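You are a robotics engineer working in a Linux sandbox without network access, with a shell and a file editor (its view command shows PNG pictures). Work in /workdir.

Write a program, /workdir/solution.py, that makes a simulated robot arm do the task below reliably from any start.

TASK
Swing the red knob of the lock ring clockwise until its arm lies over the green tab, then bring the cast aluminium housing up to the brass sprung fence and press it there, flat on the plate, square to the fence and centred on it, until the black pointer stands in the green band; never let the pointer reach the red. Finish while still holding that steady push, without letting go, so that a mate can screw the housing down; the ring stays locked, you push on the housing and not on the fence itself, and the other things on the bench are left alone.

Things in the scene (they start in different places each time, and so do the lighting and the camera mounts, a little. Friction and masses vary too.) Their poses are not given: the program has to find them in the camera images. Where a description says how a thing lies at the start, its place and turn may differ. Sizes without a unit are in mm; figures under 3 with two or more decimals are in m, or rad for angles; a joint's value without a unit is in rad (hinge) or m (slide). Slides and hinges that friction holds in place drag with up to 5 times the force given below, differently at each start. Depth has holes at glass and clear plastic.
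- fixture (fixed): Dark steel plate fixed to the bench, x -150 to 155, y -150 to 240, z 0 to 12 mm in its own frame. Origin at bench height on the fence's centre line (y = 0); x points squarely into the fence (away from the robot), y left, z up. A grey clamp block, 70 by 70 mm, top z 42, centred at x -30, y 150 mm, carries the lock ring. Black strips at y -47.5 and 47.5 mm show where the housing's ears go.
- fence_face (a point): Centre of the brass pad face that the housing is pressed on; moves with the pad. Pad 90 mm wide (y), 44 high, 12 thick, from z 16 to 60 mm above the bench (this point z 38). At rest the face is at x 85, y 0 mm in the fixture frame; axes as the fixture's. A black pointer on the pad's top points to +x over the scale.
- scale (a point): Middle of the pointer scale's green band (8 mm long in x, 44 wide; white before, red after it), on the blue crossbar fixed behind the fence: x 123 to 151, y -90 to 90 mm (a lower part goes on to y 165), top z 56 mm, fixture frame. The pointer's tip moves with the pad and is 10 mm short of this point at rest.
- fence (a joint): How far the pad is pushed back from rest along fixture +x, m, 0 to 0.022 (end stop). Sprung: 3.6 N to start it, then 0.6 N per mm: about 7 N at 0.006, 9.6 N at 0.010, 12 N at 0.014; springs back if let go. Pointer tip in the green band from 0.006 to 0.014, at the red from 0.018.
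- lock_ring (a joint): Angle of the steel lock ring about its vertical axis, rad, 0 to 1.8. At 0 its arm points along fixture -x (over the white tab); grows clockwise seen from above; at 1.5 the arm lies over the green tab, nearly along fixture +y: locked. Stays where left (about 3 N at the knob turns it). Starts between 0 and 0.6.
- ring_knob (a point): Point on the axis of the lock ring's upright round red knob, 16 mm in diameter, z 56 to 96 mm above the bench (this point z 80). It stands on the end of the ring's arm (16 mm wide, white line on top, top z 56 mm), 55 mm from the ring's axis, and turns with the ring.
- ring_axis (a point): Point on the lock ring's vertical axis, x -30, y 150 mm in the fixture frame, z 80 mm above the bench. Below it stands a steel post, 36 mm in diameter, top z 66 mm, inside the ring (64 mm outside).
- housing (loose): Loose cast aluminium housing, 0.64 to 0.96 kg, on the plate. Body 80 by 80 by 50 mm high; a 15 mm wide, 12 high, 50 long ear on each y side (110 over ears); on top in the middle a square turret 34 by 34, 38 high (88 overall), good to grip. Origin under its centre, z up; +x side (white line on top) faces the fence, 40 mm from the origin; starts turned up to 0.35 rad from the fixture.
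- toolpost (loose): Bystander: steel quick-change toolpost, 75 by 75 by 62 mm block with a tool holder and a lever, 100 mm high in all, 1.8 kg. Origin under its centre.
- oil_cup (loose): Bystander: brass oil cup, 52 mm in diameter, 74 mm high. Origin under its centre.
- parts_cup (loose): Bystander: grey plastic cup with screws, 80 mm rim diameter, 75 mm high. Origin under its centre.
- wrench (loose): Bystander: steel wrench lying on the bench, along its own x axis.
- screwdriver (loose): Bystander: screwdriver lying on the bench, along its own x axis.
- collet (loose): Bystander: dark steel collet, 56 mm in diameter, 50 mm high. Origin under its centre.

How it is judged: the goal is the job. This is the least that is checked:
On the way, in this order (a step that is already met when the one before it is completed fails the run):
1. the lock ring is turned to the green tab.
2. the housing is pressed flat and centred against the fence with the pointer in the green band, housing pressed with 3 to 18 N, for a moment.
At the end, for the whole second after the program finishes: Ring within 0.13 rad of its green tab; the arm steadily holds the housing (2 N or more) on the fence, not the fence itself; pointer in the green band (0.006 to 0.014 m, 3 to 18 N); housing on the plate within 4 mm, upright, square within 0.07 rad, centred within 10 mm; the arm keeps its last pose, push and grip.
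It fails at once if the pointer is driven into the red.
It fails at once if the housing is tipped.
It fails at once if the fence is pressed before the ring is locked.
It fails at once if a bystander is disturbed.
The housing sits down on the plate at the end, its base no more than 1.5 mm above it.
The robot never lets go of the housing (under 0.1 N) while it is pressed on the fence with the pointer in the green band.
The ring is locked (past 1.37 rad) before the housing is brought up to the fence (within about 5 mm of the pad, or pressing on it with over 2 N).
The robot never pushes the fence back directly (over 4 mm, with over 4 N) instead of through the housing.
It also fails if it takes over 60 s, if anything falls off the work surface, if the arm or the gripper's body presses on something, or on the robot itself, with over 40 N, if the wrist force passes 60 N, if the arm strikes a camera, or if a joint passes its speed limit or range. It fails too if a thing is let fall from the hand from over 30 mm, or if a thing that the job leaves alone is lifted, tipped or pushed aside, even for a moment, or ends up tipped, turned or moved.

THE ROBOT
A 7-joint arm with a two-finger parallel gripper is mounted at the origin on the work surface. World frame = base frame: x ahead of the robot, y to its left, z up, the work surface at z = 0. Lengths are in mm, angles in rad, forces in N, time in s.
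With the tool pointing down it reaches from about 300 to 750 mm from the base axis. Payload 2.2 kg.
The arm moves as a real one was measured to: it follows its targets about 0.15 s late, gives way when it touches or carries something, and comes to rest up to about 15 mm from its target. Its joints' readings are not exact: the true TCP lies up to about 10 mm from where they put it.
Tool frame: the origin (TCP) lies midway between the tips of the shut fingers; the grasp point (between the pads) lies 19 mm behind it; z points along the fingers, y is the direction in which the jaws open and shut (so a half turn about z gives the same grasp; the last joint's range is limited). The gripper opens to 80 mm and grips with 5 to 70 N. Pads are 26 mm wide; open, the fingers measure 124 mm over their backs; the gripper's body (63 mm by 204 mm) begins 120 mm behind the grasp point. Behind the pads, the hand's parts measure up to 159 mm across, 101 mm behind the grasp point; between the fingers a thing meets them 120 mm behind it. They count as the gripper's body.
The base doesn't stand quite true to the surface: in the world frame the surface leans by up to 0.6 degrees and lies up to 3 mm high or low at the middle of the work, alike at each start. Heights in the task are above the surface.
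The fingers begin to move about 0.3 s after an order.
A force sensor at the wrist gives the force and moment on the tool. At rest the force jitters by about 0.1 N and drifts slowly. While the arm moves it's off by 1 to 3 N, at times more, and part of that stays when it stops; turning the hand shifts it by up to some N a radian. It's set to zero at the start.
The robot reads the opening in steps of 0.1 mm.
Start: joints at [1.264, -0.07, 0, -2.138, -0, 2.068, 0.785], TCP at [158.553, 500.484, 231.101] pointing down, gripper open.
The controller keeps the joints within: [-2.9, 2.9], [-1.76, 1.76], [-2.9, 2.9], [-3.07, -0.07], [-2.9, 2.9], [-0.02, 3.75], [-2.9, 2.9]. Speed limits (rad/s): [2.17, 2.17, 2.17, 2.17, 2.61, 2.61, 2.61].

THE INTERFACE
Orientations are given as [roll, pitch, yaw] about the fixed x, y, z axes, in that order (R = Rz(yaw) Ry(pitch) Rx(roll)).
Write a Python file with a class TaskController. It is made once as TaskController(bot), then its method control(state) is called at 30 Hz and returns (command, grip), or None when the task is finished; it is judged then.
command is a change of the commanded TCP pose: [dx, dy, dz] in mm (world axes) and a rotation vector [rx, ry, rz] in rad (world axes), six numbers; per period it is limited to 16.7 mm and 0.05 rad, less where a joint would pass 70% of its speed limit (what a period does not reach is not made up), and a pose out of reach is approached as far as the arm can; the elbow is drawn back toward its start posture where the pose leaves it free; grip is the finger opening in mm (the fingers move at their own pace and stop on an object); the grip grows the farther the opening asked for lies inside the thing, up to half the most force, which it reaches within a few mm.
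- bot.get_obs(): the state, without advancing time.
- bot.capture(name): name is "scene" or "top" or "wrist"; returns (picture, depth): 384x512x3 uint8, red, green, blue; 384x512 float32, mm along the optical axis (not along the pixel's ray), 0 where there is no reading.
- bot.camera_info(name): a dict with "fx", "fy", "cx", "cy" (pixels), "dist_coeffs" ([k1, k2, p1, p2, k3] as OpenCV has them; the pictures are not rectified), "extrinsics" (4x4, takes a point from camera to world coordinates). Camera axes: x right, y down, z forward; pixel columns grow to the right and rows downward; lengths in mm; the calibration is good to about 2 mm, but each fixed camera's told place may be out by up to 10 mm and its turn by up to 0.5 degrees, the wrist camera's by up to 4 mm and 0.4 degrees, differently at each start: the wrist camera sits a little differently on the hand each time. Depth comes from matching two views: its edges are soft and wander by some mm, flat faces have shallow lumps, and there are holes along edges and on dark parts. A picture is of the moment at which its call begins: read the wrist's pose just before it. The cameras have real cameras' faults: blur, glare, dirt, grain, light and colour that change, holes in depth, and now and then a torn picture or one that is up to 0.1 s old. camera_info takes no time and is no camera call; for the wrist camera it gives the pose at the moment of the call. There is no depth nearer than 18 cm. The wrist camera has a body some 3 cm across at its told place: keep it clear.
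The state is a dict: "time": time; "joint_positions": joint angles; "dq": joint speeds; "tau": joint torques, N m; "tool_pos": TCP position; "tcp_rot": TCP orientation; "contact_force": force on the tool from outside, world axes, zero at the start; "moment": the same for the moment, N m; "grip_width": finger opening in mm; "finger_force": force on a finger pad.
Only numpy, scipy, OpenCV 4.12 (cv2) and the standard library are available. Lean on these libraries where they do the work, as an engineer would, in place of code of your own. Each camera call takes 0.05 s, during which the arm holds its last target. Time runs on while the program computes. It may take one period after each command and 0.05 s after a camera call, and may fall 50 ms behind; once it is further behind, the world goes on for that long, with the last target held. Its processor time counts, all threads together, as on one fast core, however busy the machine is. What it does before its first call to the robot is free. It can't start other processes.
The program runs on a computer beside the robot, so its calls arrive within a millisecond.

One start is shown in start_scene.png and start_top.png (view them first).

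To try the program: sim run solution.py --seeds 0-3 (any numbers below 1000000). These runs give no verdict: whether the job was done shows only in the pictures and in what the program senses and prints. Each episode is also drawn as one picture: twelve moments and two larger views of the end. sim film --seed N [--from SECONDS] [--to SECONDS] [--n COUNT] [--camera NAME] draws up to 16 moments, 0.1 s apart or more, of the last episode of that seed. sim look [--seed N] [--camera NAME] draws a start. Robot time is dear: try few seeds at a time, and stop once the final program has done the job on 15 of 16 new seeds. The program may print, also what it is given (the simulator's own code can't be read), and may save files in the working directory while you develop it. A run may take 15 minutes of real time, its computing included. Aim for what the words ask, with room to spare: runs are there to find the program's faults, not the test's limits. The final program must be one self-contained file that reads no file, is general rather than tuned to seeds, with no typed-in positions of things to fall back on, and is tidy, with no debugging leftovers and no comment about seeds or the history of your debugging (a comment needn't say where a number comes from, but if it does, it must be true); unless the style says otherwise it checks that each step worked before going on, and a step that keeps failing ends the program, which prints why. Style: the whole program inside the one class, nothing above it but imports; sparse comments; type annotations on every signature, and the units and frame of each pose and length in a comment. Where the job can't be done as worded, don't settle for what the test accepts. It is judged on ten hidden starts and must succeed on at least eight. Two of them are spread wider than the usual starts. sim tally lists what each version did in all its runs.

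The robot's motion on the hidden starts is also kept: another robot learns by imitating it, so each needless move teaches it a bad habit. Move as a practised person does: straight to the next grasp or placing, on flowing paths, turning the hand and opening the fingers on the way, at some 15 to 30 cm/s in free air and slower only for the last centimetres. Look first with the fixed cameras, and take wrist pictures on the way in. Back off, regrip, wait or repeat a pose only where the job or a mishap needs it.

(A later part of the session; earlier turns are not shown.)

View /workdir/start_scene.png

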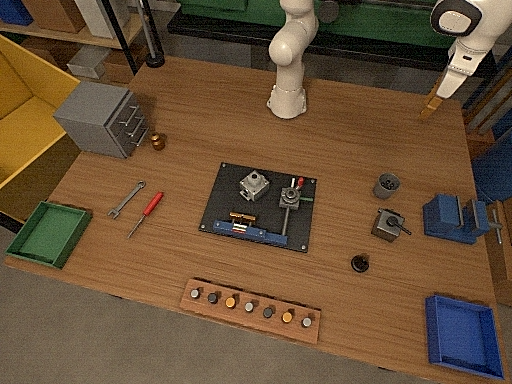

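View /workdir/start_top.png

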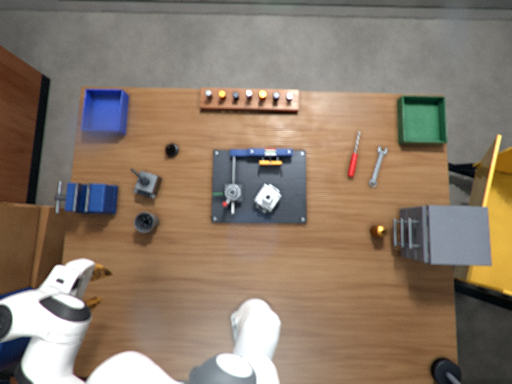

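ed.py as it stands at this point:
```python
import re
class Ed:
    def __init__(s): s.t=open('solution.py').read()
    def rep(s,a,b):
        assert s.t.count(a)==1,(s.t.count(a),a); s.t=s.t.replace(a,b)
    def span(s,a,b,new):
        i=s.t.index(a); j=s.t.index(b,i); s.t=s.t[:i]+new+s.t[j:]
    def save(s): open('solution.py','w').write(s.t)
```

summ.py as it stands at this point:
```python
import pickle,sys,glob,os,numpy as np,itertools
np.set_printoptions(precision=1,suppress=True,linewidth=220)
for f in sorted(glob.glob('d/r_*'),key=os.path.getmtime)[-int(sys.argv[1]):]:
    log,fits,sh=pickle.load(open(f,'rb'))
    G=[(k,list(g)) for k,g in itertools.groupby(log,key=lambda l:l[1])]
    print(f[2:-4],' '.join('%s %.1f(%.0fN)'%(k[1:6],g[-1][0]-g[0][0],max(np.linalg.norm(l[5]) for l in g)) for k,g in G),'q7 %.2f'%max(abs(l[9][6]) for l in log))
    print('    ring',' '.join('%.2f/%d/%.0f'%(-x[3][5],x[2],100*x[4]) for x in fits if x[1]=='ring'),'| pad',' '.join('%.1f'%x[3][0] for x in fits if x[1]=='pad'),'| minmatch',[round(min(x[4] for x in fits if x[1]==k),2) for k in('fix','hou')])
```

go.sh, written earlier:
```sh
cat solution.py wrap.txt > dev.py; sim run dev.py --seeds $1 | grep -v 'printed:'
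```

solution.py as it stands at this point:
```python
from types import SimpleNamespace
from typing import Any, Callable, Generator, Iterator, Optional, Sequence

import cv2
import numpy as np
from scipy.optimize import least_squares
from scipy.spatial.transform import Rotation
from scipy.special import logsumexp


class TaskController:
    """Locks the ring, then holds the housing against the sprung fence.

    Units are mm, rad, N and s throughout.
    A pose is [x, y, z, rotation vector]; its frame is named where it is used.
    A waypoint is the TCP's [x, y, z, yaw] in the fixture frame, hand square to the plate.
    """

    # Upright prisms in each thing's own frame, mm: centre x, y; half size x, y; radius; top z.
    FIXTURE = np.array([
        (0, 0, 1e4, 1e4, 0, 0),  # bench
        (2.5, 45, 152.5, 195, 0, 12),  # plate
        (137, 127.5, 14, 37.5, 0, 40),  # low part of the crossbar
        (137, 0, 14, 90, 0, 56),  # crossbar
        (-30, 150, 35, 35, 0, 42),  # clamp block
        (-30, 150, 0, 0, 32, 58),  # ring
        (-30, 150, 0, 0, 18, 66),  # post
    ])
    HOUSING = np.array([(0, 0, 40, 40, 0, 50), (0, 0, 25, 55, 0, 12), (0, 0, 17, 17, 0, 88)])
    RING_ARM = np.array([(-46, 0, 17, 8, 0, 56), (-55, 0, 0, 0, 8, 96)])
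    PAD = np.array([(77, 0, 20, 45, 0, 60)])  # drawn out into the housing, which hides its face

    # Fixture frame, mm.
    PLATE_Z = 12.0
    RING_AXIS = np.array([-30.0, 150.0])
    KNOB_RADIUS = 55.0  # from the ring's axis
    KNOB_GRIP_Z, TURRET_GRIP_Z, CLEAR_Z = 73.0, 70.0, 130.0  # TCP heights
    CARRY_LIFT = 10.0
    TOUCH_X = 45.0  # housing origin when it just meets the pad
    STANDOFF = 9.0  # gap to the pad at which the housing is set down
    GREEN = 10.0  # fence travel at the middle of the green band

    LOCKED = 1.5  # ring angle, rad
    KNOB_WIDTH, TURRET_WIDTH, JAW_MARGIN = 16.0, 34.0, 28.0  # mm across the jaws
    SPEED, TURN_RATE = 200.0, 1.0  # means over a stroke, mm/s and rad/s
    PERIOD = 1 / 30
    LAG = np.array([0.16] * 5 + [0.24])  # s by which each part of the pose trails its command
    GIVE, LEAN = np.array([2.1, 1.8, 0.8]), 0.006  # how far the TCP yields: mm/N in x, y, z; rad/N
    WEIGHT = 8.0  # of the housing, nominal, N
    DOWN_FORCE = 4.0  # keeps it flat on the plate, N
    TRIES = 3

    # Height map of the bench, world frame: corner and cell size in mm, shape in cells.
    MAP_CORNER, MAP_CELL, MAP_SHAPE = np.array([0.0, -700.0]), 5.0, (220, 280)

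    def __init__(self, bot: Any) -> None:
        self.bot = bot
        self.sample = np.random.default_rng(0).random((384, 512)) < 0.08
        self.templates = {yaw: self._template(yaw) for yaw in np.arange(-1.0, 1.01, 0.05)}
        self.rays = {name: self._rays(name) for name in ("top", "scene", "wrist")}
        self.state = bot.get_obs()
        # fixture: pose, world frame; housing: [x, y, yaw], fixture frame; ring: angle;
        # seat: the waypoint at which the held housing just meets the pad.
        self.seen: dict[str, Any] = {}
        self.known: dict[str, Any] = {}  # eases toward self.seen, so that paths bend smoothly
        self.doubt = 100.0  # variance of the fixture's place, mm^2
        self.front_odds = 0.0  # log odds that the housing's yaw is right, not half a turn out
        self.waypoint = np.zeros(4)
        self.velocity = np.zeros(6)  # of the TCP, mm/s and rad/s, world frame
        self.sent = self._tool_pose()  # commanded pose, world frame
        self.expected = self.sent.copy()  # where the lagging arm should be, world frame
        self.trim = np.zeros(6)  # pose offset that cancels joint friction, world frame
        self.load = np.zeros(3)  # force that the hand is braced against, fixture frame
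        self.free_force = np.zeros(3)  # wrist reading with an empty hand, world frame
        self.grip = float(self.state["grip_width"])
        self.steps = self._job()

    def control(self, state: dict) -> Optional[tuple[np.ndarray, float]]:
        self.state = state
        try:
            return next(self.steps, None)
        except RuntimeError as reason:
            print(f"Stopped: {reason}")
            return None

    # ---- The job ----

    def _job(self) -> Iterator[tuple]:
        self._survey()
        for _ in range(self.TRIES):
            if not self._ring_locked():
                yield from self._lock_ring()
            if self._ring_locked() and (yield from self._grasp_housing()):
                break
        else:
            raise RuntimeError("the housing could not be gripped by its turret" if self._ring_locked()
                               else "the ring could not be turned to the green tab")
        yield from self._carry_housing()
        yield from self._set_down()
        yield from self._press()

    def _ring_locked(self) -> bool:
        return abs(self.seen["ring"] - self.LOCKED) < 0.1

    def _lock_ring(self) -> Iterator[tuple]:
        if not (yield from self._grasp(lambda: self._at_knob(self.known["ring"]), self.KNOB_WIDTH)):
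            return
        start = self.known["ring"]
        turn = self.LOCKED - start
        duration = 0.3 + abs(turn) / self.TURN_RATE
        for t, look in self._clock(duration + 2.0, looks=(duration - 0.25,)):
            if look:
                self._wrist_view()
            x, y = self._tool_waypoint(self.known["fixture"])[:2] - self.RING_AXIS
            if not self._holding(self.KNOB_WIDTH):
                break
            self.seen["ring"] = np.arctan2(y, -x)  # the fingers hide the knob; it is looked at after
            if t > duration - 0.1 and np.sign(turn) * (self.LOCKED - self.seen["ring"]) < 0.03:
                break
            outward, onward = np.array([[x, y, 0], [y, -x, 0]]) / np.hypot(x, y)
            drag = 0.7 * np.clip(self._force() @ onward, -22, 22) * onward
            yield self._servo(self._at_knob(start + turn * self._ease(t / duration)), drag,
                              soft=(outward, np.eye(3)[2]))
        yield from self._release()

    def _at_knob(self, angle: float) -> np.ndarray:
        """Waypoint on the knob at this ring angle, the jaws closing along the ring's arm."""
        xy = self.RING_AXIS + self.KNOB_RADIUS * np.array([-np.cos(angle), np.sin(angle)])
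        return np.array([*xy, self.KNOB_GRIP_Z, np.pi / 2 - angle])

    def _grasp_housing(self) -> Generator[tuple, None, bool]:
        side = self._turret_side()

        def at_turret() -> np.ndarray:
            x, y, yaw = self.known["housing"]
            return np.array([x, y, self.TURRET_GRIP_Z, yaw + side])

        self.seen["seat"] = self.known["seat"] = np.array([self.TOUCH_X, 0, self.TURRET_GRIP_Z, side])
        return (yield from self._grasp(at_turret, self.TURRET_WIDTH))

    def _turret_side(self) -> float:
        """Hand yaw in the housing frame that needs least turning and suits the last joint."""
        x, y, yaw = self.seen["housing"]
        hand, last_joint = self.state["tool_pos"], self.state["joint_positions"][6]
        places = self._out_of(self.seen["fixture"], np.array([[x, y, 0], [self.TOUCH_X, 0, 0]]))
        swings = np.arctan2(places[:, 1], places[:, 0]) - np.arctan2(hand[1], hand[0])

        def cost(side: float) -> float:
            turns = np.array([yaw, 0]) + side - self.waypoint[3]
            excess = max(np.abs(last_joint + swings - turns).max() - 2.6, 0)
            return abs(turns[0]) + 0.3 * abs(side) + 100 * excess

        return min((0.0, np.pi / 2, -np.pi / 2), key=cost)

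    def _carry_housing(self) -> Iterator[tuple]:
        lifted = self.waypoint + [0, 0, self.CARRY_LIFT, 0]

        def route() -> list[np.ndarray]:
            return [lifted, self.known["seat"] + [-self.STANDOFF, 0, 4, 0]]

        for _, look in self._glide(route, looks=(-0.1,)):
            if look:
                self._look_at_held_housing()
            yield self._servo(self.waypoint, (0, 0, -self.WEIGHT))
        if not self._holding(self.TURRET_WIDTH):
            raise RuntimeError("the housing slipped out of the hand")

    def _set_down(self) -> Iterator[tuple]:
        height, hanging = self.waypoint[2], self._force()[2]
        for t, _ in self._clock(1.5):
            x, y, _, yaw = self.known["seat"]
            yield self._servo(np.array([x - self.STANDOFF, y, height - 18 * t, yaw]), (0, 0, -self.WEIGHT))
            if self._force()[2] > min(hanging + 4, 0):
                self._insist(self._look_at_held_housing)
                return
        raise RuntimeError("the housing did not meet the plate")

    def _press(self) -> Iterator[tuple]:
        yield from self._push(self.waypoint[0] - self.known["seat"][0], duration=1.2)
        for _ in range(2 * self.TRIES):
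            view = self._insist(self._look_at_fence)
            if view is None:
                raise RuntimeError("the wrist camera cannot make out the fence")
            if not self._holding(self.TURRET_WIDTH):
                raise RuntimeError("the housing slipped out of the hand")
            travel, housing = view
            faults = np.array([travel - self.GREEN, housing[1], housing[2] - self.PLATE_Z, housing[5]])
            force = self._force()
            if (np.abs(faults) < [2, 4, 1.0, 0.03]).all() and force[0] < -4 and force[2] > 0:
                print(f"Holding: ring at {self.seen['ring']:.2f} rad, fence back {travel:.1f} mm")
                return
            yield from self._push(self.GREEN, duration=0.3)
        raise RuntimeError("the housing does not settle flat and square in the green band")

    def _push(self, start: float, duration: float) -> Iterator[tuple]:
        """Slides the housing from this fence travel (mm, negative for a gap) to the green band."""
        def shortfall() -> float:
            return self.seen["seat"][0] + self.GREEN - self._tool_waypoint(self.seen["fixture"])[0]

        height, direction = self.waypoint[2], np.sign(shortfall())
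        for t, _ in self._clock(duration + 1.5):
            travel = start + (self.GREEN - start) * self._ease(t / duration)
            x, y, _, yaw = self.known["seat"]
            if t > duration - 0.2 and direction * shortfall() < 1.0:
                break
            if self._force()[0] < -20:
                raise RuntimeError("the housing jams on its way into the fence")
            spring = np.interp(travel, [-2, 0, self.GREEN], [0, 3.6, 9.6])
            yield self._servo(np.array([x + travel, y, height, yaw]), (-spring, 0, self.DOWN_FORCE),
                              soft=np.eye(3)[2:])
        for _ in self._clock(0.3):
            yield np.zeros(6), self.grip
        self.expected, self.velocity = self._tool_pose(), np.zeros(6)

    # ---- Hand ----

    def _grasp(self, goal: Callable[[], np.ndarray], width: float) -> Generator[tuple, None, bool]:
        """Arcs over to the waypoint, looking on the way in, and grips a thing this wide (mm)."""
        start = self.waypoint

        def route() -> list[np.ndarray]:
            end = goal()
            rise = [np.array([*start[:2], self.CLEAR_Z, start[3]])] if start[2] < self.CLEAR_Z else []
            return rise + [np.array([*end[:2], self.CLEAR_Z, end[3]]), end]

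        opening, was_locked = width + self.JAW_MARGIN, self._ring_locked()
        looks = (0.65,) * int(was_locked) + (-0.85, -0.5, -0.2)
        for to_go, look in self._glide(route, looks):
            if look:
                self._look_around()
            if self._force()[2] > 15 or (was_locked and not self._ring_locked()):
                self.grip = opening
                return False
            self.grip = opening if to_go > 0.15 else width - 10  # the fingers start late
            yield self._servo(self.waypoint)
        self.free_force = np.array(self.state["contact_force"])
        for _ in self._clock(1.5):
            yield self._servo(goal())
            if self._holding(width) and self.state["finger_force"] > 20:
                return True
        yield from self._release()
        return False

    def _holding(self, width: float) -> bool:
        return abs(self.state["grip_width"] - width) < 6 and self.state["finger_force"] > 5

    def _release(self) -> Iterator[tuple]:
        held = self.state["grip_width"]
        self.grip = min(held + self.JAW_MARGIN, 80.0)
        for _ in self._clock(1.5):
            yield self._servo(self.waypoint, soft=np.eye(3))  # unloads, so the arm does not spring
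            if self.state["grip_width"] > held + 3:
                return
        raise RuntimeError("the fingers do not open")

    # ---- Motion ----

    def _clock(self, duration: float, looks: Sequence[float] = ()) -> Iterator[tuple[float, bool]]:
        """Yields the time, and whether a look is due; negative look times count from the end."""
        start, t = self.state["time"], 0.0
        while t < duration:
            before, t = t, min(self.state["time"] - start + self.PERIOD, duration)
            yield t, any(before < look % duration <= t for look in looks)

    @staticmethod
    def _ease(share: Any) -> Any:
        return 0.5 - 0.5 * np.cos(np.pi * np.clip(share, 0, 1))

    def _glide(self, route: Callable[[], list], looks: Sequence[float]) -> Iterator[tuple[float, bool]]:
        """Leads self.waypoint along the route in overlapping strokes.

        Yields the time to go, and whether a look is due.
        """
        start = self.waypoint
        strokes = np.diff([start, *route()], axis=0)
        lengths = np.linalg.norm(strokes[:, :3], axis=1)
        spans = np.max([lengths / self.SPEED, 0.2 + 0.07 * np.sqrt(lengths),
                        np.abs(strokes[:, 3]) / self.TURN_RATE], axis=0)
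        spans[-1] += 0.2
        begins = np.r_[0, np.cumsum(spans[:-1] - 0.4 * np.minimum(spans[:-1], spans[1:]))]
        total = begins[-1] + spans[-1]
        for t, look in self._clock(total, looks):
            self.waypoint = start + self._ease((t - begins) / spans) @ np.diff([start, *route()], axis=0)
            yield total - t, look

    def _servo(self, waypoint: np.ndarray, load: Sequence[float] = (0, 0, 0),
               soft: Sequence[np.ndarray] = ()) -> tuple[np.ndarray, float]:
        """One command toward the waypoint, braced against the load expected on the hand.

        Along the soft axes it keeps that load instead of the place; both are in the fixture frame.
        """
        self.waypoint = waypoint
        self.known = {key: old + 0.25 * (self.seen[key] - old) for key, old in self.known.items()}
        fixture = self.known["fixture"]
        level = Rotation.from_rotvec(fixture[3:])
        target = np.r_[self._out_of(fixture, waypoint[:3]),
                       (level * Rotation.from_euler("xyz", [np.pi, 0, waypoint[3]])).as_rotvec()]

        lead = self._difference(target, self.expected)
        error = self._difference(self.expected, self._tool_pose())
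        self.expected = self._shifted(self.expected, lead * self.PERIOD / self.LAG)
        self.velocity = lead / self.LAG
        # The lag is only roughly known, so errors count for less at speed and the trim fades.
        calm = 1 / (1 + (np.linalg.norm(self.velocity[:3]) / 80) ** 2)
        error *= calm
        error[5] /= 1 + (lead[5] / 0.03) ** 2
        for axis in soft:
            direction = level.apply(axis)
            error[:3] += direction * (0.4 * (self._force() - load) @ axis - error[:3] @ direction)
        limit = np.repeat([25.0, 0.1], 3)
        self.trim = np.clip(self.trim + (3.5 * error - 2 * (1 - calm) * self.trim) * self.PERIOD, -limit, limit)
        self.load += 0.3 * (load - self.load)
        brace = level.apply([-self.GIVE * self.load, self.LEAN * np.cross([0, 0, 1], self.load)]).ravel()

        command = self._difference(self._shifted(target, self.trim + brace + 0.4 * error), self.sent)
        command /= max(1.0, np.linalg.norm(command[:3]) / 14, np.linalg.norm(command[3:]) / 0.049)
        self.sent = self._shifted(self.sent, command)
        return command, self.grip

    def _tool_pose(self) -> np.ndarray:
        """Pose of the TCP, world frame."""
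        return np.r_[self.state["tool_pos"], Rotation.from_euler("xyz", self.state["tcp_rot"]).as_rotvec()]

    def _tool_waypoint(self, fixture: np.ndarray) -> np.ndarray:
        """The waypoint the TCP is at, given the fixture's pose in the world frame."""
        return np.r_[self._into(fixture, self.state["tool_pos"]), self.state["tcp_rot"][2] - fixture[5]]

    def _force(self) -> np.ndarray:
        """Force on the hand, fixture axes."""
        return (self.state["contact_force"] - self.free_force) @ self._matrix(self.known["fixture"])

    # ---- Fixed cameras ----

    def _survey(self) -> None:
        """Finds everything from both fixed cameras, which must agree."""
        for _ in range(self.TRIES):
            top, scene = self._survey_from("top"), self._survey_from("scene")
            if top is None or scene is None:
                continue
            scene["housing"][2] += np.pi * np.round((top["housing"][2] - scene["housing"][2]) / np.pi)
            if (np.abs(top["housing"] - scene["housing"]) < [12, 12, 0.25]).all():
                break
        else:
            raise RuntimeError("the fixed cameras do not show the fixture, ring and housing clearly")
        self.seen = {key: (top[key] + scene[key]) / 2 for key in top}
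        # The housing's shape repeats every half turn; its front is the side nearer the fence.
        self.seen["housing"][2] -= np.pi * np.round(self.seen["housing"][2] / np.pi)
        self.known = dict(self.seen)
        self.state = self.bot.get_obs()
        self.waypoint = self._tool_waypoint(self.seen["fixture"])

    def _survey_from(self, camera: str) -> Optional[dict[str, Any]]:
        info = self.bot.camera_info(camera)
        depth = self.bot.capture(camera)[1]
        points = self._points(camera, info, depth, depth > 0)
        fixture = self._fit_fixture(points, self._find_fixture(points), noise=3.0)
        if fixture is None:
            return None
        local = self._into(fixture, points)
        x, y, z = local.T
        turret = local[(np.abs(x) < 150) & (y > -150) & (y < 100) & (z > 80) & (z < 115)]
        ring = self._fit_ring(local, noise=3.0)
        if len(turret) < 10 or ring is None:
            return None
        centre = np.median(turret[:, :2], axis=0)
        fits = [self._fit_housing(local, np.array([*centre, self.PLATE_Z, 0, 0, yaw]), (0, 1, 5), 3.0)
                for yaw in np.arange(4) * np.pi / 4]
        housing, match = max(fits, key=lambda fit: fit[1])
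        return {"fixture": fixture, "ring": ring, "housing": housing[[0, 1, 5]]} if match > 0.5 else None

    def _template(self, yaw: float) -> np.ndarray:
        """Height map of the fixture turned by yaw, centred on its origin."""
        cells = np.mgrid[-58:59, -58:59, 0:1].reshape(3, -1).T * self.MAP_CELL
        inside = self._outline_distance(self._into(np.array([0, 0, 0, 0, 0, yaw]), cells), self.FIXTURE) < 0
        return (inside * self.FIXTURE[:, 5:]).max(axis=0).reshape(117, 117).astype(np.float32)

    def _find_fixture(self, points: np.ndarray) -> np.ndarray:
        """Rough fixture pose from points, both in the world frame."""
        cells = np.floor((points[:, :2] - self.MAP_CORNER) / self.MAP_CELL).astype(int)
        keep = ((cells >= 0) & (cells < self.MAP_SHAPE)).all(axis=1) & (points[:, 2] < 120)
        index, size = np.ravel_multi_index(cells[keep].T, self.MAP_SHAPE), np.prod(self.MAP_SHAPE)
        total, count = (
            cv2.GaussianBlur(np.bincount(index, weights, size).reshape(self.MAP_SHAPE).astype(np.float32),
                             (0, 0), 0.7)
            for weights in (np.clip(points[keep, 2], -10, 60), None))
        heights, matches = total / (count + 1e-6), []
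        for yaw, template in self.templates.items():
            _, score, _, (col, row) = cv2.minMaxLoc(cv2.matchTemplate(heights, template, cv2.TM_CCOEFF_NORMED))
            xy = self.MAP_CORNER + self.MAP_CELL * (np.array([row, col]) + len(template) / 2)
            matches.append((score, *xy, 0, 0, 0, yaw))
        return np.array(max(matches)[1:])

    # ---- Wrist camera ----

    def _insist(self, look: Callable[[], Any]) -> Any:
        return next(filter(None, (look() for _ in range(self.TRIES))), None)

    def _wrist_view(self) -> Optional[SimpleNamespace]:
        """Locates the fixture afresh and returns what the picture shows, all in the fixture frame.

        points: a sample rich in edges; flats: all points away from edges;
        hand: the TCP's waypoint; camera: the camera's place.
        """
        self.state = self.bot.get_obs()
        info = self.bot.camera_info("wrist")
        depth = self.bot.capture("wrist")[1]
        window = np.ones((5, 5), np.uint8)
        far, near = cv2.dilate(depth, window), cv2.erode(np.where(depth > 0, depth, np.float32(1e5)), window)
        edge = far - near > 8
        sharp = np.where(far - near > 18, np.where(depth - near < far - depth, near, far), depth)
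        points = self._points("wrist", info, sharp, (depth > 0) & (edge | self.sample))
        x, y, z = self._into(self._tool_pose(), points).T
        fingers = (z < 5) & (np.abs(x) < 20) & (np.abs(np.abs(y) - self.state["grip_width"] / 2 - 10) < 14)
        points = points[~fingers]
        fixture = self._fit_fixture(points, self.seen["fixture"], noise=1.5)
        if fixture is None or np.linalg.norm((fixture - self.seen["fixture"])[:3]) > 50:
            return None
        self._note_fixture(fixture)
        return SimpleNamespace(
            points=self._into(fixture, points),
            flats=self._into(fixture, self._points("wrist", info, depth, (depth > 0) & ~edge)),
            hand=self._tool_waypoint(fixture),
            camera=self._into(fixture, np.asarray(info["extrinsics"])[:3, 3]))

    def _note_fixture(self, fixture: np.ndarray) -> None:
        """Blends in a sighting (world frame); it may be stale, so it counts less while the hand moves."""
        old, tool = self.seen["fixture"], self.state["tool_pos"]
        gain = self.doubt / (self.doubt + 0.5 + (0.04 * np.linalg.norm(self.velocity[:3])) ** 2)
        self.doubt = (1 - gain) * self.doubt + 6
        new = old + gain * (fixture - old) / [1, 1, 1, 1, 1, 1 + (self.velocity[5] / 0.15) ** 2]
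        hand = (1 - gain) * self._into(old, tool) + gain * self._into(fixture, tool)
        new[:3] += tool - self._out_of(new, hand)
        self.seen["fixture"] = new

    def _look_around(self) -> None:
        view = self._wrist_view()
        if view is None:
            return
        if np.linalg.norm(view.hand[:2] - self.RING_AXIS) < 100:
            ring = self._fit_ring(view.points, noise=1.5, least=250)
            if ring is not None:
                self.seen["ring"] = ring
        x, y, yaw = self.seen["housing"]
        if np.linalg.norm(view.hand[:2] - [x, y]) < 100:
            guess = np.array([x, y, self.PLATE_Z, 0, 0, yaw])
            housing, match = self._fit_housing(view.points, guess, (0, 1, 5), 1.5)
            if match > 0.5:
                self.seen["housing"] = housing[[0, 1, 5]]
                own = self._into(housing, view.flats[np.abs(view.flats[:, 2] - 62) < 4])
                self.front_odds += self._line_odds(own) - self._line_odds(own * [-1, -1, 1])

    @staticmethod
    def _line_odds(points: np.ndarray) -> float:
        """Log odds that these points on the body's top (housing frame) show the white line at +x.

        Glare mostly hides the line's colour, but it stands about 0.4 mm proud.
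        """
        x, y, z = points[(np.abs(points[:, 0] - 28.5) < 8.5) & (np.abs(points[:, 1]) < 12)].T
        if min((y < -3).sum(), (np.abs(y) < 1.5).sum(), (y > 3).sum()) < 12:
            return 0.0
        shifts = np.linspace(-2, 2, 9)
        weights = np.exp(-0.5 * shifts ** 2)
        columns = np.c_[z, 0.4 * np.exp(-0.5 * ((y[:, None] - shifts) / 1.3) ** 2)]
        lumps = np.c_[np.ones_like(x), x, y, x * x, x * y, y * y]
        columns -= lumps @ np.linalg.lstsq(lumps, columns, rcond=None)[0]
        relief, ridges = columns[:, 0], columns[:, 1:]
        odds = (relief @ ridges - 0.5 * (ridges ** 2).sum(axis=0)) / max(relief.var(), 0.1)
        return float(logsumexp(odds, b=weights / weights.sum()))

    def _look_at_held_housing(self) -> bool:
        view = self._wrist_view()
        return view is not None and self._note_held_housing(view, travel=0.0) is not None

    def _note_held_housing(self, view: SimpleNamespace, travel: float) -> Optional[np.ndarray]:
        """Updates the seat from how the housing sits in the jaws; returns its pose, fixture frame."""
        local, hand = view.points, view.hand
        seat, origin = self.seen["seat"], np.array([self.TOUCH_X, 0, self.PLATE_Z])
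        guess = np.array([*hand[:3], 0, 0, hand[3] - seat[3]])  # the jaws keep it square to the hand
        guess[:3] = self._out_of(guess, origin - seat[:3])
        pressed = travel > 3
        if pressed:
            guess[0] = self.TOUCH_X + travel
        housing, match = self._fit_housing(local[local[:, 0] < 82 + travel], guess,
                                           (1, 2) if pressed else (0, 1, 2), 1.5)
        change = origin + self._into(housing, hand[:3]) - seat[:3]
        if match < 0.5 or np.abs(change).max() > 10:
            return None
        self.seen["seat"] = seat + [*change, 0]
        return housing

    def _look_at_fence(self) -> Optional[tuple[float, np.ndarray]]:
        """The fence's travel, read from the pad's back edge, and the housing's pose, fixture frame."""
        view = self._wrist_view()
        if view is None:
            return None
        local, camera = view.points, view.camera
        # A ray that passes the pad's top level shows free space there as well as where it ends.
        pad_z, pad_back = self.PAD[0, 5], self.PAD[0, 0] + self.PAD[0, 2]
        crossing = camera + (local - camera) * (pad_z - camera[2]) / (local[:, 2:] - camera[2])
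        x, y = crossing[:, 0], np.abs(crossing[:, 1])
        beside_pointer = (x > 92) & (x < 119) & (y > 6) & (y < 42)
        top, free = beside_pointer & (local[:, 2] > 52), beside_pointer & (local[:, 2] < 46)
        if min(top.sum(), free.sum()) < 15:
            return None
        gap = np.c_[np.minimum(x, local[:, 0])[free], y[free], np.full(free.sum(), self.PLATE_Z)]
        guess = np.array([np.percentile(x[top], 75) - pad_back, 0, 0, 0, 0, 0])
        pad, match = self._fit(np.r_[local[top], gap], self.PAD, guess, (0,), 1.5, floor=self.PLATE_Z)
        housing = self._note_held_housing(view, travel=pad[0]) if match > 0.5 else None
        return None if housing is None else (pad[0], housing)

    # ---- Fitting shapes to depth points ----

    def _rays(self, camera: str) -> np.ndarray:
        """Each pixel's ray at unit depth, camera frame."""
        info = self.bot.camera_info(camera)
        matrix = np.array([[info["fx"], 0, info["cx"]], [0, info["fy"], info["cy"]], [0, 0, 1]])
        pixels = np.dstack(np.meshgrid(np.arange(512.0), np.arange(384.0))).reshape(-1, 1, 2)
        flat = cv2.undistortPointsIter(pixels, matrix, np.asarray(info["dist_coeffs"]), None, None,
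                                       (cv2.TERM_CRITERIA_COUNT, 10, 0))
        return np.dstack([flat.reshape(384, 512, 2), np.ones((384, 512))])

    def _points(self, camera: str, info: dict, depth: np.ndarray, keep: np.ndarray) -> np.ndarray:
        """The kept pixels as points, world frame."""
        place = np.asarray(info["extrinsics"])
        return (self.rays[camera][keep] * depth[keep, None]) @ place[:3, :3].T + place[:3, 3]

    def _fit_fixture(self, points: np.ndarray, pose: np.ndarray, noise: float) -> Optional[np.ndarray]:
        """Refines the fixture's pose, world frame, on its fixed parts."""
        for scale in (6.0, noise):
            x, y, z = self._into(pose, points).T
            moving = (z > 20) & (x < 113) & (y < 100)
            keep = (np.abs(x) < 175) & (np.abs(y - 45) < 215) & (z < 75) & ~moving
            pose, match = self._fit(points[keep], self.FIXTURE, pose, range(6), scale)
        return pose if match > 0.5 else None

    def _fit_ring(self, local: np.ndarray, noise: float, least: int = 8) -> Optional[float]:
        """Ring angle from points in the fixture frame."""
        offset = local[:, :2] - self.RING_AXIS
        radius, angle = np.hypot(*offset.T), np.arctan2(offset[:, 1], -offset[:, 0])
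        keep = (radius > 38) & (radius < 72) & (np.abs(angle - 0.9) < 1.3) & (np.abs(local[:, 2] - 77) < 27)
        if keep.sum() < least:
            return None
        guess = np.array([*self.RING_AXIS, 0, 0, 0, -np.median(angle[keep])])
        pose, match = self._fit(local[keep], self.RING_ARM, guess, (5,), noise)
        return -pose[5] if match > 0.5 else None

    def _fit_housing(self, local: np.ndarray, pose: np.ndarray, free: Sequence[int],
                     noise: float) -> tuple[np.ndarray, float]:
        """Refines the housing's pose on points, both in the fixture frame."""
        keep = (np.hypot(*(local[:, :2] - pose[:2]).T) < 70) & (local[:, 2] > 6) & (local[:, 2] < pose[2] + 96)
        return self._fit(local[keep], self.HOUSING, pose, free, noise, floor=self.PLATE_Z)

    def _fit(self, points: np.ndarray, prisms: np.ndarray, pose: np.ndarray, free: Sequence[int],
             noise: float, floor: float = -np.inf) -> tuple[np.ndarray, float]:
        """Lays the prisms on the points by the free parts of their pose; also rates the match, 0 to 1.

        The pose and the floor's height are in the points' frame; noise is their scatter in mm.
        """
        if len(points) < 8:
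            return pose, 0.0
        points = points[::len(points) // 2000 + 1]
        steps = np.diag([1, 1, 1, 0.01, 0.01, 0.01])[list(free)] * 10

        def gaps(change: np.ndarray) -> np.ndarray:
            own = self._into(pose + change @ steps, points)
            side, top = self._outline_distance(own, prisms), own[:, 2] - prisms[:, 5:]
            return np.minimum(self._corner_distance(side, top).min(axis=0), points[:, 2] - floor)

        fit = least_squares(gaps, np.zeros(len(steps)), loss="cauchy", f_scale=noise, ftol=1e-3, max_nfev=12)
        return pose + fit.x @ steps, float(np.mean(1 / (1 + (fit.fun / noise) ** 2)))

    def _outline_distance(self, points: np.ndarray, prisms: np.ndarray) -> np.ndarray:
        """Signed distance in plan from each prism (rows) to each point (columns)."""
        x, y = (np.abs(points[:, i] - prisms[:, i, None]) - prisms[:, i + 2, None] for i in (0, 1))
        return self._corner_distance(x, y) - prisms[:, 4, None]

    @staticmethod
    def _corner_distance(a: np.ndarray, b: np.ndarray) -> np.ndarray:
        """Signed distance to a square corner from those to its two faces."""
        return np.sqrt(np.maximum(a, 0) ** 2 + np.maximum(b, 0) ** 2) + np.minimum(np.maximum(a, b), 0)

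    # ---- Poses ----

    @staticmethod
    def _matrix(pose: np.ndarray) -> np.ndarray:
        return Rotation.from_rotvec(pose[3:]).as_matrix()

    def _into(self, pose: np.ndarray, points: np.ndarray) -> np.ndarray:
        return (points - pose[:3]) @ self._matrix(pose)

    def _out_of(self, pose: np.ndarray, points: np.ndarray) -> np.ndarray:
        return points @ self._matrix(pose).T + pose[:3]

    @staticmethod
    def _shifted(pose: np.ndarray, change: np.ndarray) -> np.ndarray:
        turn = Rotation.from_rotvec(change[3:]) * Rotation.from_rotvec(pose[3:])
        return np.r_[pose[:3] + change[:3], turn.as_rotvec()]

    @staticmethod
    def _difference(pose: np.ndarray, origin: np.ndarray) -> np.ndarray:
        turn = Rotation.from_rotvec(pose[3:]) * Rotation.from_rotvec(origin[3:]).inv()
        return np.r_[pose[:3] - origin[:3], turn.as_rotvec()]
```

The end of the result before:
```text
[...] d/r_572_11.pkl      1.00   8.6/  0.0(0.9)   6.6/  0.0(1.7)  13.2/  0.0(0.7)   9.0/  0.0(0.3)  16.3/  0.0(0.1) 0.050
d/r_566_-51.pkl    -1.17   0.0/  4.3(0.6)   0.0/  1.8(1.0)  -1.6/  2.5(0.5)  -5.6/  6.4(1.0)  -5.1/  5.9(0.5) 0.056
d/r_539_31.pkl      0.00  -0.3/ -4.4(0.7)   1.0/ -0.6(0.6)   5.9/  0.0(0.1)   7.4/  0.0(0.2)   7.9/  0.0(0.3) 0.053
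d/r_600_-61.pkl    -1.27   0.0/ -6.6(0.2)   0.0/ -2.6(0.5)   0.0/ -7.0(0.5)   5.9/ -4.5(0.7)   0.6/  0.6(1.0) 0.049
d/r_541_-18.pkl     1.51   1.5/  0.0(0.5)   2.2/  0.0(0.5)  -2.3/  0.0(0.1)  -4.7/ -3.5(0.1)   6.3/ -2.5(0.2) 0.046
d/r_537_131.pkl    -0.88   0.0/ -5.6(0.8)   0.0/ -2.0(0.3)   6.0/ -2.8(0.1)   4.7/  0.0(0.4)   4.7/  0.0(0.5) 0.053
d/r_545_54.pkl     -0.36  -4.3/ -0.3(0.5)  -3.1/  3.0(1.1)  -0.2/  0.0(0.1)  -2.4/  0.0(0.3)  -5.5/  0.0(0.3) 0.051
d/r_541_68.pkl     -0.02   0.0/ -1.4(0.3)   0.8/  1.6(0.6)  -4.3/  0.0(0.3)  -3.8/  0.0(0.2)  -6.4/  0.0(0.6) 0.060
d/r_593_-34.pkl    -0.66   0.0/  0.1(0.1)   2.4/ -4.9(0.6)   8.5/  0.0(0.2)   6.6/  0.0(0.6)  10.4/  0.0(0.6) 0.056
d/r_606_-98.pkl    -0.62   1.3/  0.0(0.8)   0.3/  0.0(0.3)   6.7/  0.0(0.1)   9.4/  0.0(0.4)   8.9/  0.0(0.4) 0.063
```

```bash
cd /workdir; python3 - <<'E'
from ed import Ed
e=Ed()
e.rep('''        for _ in range(self.TRIES):
            if not self._ring_locked():''','''        for _ in range(self.TRIES + 1):
            if not self._ring_locked():''')
e.span('        start = self.known["ring"]','    def _at_knob','''        start = self._hand_angle()
        slip = start - self.seen["ring"]
        turn = self.LOCKED - self.seen["ring"]
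        duration = 0.2 + abs(turn) / self.TURN_RATE
        for t, look in self._clock(duration + 2.0, looks=(duration - 0.18, duration - 0.02)):
            if look:
                self._look_around()
            if not self._holding(self.KNOB_WIDTH):
                break
            angle = self._hand_angle()
            self.seen["ring"] = angle - slip  # the fingers hide the knob; it is looked at afterwards
            if t > duration and np.sign(turn) * (self.LOCKED - self.seen["ring"]) < 0.02:
                break
            outward = np.array([-np.cos(angle), np.sin(angle), 0])
            onward = np.cross(outward, self.UP)
            drag = 0.7 * np.clip(self._force() @ onward, -22, 22) * onward
            yield self._servo(self._at_knob(start + turn * self._ease(t / duration)), drag,
                              soft=(outward, self.UP))
        yield from self._release()

    def _hand_angle(self) -> float:
        """Ring angle at which the knob would be at the TCP."""
        x, y = self._tool_waypoint(self.seen["fixture"])[:2] - self.RING_AXIS
        return float(np.arctan2(y, -x))

''')
e.span('    def _grasp_housing','        for _, look in self._glide(route, looks=(-0.1','''    def _grasp_housing(self) -> Generator[tuple, None, bool]:
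        offset, backward = self._plan_grip()[0], self.backward

        def at_turret() -> np.ndarray:
            x, y, yaw = self.known["housing"]
            return np.array([x, y, self.TURRET_GRIP_Z, yaw + offset])

        def plan_holds() -> bool:
            return self._ring_locked() and (self.backward == backward or self._plan_grip()[0] == offset)

        if not (yield from self._grasp(at_turret, self.TURRET_WIDTH, plan_holds)):
            return False
        seat = np.array([self.TOUCH_X, 0, self.TURRET_GRIP_Z, self._final_yaw(offset)])
        self.seen["seat"] = self.known["seat"] = seat
        return True

    def _final_yaw(self, offset: float) -> float:
        """Hand yaw (fixture frame) that puts the white line at the fence, gripping at this offset."""
        return (offset + np.pi * self.backward + np.pi) % (2 * np.pi) - np.pi

    def _plan_grip(self) -> float:
        """Hand yaw relative to the housing that needs least turning and suits the last joint."""
        fixture, (x, y, yaw) = self.seen["fixture"], self.seen["housing"]
        places = self._out_of(fixture, np.array([[x, y, 0], [self.TOUCH_X, 0, 0]]))
        mid_range = np.pi / 4 + np.arctan2(places[:, 1], places[:, 0]) - fixture[5]

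        def cost(offset: float) -> float:
            first, last = yaw + offset, self._final_yaw(offset)
            excess = max(np.abs(mid_range - [first, last]).max() - 2.7, 0)
            blind = abs(last) > 2  # the camera would face away from the fence
            return abs(first - self.waypoint[3]) + abs(last - first) + 0.3 * abs(last) + 100 * (excess + blind)

        return min(np.arange(-3, 5) * np.pi / 2, key=cost)

    def _carry_housing(self) -> Iterator[tuple]:
        lifted = self.waypoint + [0, 0, self.CARRY_LIFT, 0]
        ahead, _, _, turn = self.seen["seat"] - lifted
        cramped = ahead - self.STANDOFF < 35 * abs(turn)  # a corner would sweep into the pad

        def route() -> list[np.ndarray]:
            x, y, z, yaw = self.known["seat"]
            turned = [np.array([self.TURN_X, y, lifted[2], yaw])] if cramped else []
            return [lifted, *turned, np.array([x - self.STANDOFF, y, z + 4, yaw])]

''')
e.t=e.t.replace("self._plan_grip()[0]","self._plan_grip()")
e.rep("    STANDOFF =","    TURN_X = 12.0  # housing origin where it can turn right round, clear of the pad\n    STANDOFF =")
e.rep("    PLATE_Z = 12.0\n","    UP = np.array([0.0, 0.0, 1.0])\n    PLATE_Z = 12.0\n")
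e.rep("soft=np.eye(3)[2:]","soft=(self.UP,)")
e.rep("np.cross([0, 0, 1], self.load)","np.cross(self.UP, self.load)")
e.rep("200.0, 1.0 ","200.0, 0.9 ")
e.rep("[2.1, 1.8, 0.8]","[2.1, 1.8, 0.65]")
e.rep('''        height, hanging = self.waypoint[2], self._force()[2]
''','''        height = self.waypoint[2]
        self.free_force = self.state["contact_force"] + self.WEIGHT * self.UP  # turning shifts the zero
''')
e.rep("> min(hanging + 4, 0)","> -self.WEIGHT / 2")
e.rep('''    def _grasp(self, goal: Callable[[], np.ndarray], width: float) -> Generator[tuple, None, bool]:''','''    def _grasp(self, goal: Callable[[], np.ndarray], width: float,
               plan_holds: Callable[[], bool] = lambda: True) -> Generator[tuple, None, bool]:''')
e.rep('''        start = self.waypoint

        def route''','''        start = self.waypoint
        rise = [np.array([*start[:2], self.CLEAR_Z, start[3]])] if start[2] < self.CLEAR_Z - 10 else []

        def route''')
e.rep("            rise = [np.array([*start[:2], self.CLEAR_Z, start[3]])] if start[2] < self.CLEAR_Z else []\n","")
e.span("        opening, was_locked","        for to_go",'''        opening = width + self.JAW_MARGIN
        looks = (0.6,) * len(rise) + (-0.85, -0.65, -0.45, -0.22)
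''')
e.rep("(was_locked and not self._ring_locked())","not plan_holds()")
e.rep('''        for _ in self._clock(1.5):
            yield self._servo(self.waypoint, soft''','''        for _, look in self._clock(1.5, looks=(0.08, 0.16, 0.24)):
            if look:
                self._look_around()
            yield self._servo(self.waypoint, soft''')
e.rep("        self.front_odds = 0.0  # log odds that the housing's yaw is right, not half a turn out\n","""        # The housing's shape repeats every half turn; only its white line tells front from back.
        self.front_odds = 0.0  # log odds that the line is on the side its yaw points to
        self.backward = False
""")
e.rep("        # The housing's shape repeats every half turn; its front is the side nearer the fence.\n","")
e.span("        if np.linalg.norm(view.hand[:2] - self.RING_AXIS)","    @staticmethod\n    def _line_odds",'''        if np.linalg.norm(view.hand[:2] - self.RING_AXIS) < 100 and self.state["grip_width"] > 40:
            ring = self._fit_ring(view.points, noise=1.5, least=250)
            if ring is not None:
                self.seen["ring"] = ring
        if self.seen["ring"] > 1:  # until the hand has swung round, a finger hides the housing
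            self._note_housing(view)

    def _note_housing(self, view: SimpleNamespace) -> None:
        x, y, yaw = self.seen["housing"]
        guess = np.array([x, y, self.PLATE_Z, 0, 0, yaw])
        housing, match = self._fit_housing(view.points, guess, (0, 1, 5), 1.5)
        if match < 0.5:
            return
        if np.linalg.norm(view.hand[:2] - [x, y]) < 100:
            self.seen["housing"] = housing[[0, 1, 5]]
        elif np.linalg.norm(housing[:2] - [x, y]) > 6 or abs(housing[5] - yaw) > 0.12:
            return
        top = self._into(housing, view.flats[np.abs(view.flats[:, 2] - self.PLATE_Z - self.HOUSING[0, 5]) < 4])
        self.front_odds += self._line_odds(top) - self._line_odds(top * [-1, -1, 1])
        if abs(self.front_odds) > 1.5:
            self.backward = self.front_odds < 0

''')
e.save()
w=open('wrap.txt').read()
w=w.replace("    def control(s,st):","    def _note_housing(s,v):\n        super()._note_housing(v); s.lines.append(round(s.front_odds))\n    def control(s,st):").replace("'h0',s.seen['housing'])","'h0',s.seen['housing'],s.lines)")
open('wrap.txt','w').write(w)
E
mkdir -p old; mv d/r_* old; sh go.sh 0,8,10,11 | grep -v drawn; python3 summ.py 4
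```

```text
seed 0: ran (15.75 s, 0.32 s of it while the program computed)
  peaks (forces smoothed over 0.04 s; joint_speed as a share of its limit): {'wrist_N': 17.34, 'joint_speed': 0.47}
    Holding: ring at 1.50 rad, fence back 10.4 mm
    r_566_-51 T 13.3 after: ('11.1', array([56.11,  0.82, 12.1 ,  0.  ,  0.  , -0.1 ])) F [-14.08   0.34  10.19] seat [45.62 -0.52 69.74 -1.57] h0 [-43.74  15.48  -1.18] [-6, -9, -13, -7, -12, -14, -18, -27, -34, -44]
seed 8: ran (17.47 s, 0.27 s of it while the program computed)
  peaks (forces smoothed over 0.04 s; joint_speed as a share of its limit): {'wrist_N': 16.79, 'joint_speed': 0.69}
    Holding: ring at 1.47 rad, fence back 10.5 mm
    r_543_54 T 15.0 after: ('10.6', array([55.58,  2.51, 12.06,  0.  ,  0.  ,  0.13])) F [-13.49   0.74   7.24] seat [42.4  -0.68 70.39 -1.57] h0 [-48.5    2.76  -0.35] [-8, -6, -13, -22, -25, -30, -33, -40, -51, -59]
seed 10: ran (15.57 s, 0.3 s of it while the program computed)
  peaks (forces smoothed over 0.04 s; joint_speed as a share of its limit): {'wrist_N': 14.26, 'joint_speed': 0.48}
    Holding: ring at 1.51 rad, fence back 9.9 mm
    r_606_-98 T 13.1 after: ('9.9', array([54.9 , -0.71, 11.57,  0.  ,  0.  ,  0.13])) F [-12.4    0.76   7.27] seat [46.28 -4.19 71.54  0.  ] h0 [-82.7   26.24  -0.62] [0, 5, 10, 19, 25, 27, 35, 42, 47, 54]
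seed 11: ran (18.16 s, 0.34 s of it while the program computed)
  peaks (forces smoothed over 0.04 s; joint_speed as a share of its limit): {'wrist_N': 17.98, 'joint_speed': 0.55}
    Holding: ring at 1.50 rad, fence back 9.1 mm
    r_541_68 T 15.6 after: ('9.6', array([54.61,  0.96, 12.22,  0.  ,  0.  ,  0.21])) F [-12.68  -1.44   7.55] seat [44.93  1.36 70.72 -1.57] h0 [  7.88 -47.68  -0.03] [1, 0, 0, 0, 0, 0, -2, -9, -15, -28, -34]
4 run
r_606_-98 grasp 4.3(6N) lock_ 2.1(11N) relea 0.3(10N) grasp 2.6(3N) carry 1.4(7N) set_d 0.5(9N) push 1.4(15N) job 1.1(15N) q7 1.45
    ring 0.38/22/76 0.24/47/71 0.26/391/64 0.28/456/70 0.28/546/72 0.26/683/74 1.49/609/74 1.51/514/61 | pad 9.9 9.9 | minmatch [0.65, 0.58]
r_566_-51 grasp 4.0(5N) lock_ 1.5(16N) relea 0.3(13N) grasp 2.6(4N) carry 2.6(9N) set_d 0.4(8N) push 1.4(16N) job 1.1(18N) q7 2.48
    ring 0.31/27/65 0.23/44/70 0.33/479/67 0.35/481/67 0.35/518/73 0.33/640/72 1.49/588/69 1.50/547/71 | pad 10.4 11.1 | minmatch [0.66, 0.63]
r_543_54 grasp 3.5(5N) lock_ 2.5(16N) relea 0.4(13N) grasp 2.8(3N) carry 3.8(6N) set_d 0.4(9N) push 1.4(15N) job 1.1(15N) q7 2.32
    ring 0.12/20/62 0.09/38/70 0.08/496/69 0.08/542/67 0.08/651/72 1.47/640/69 1.47/520/70 | pad 10.5 10.6 | minmatch [0.67, 0.61]
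r_541_68 grasp 3.5(4N) lock_ 1.3(19N) relea 0.3(17N) grasp 4.2(3N) carry 4.2(7N) set_d 0.4(8N) push 1.4(14N) job 1.1(15N) q7 2.66
    ring 0.55/29/69 0.57/43/75 0.59/467/68 0.60/499/70 0.57/645/73 1.50/609/73 | pad 9.1 9.6 | minmatch [0.65, 0.58]
```

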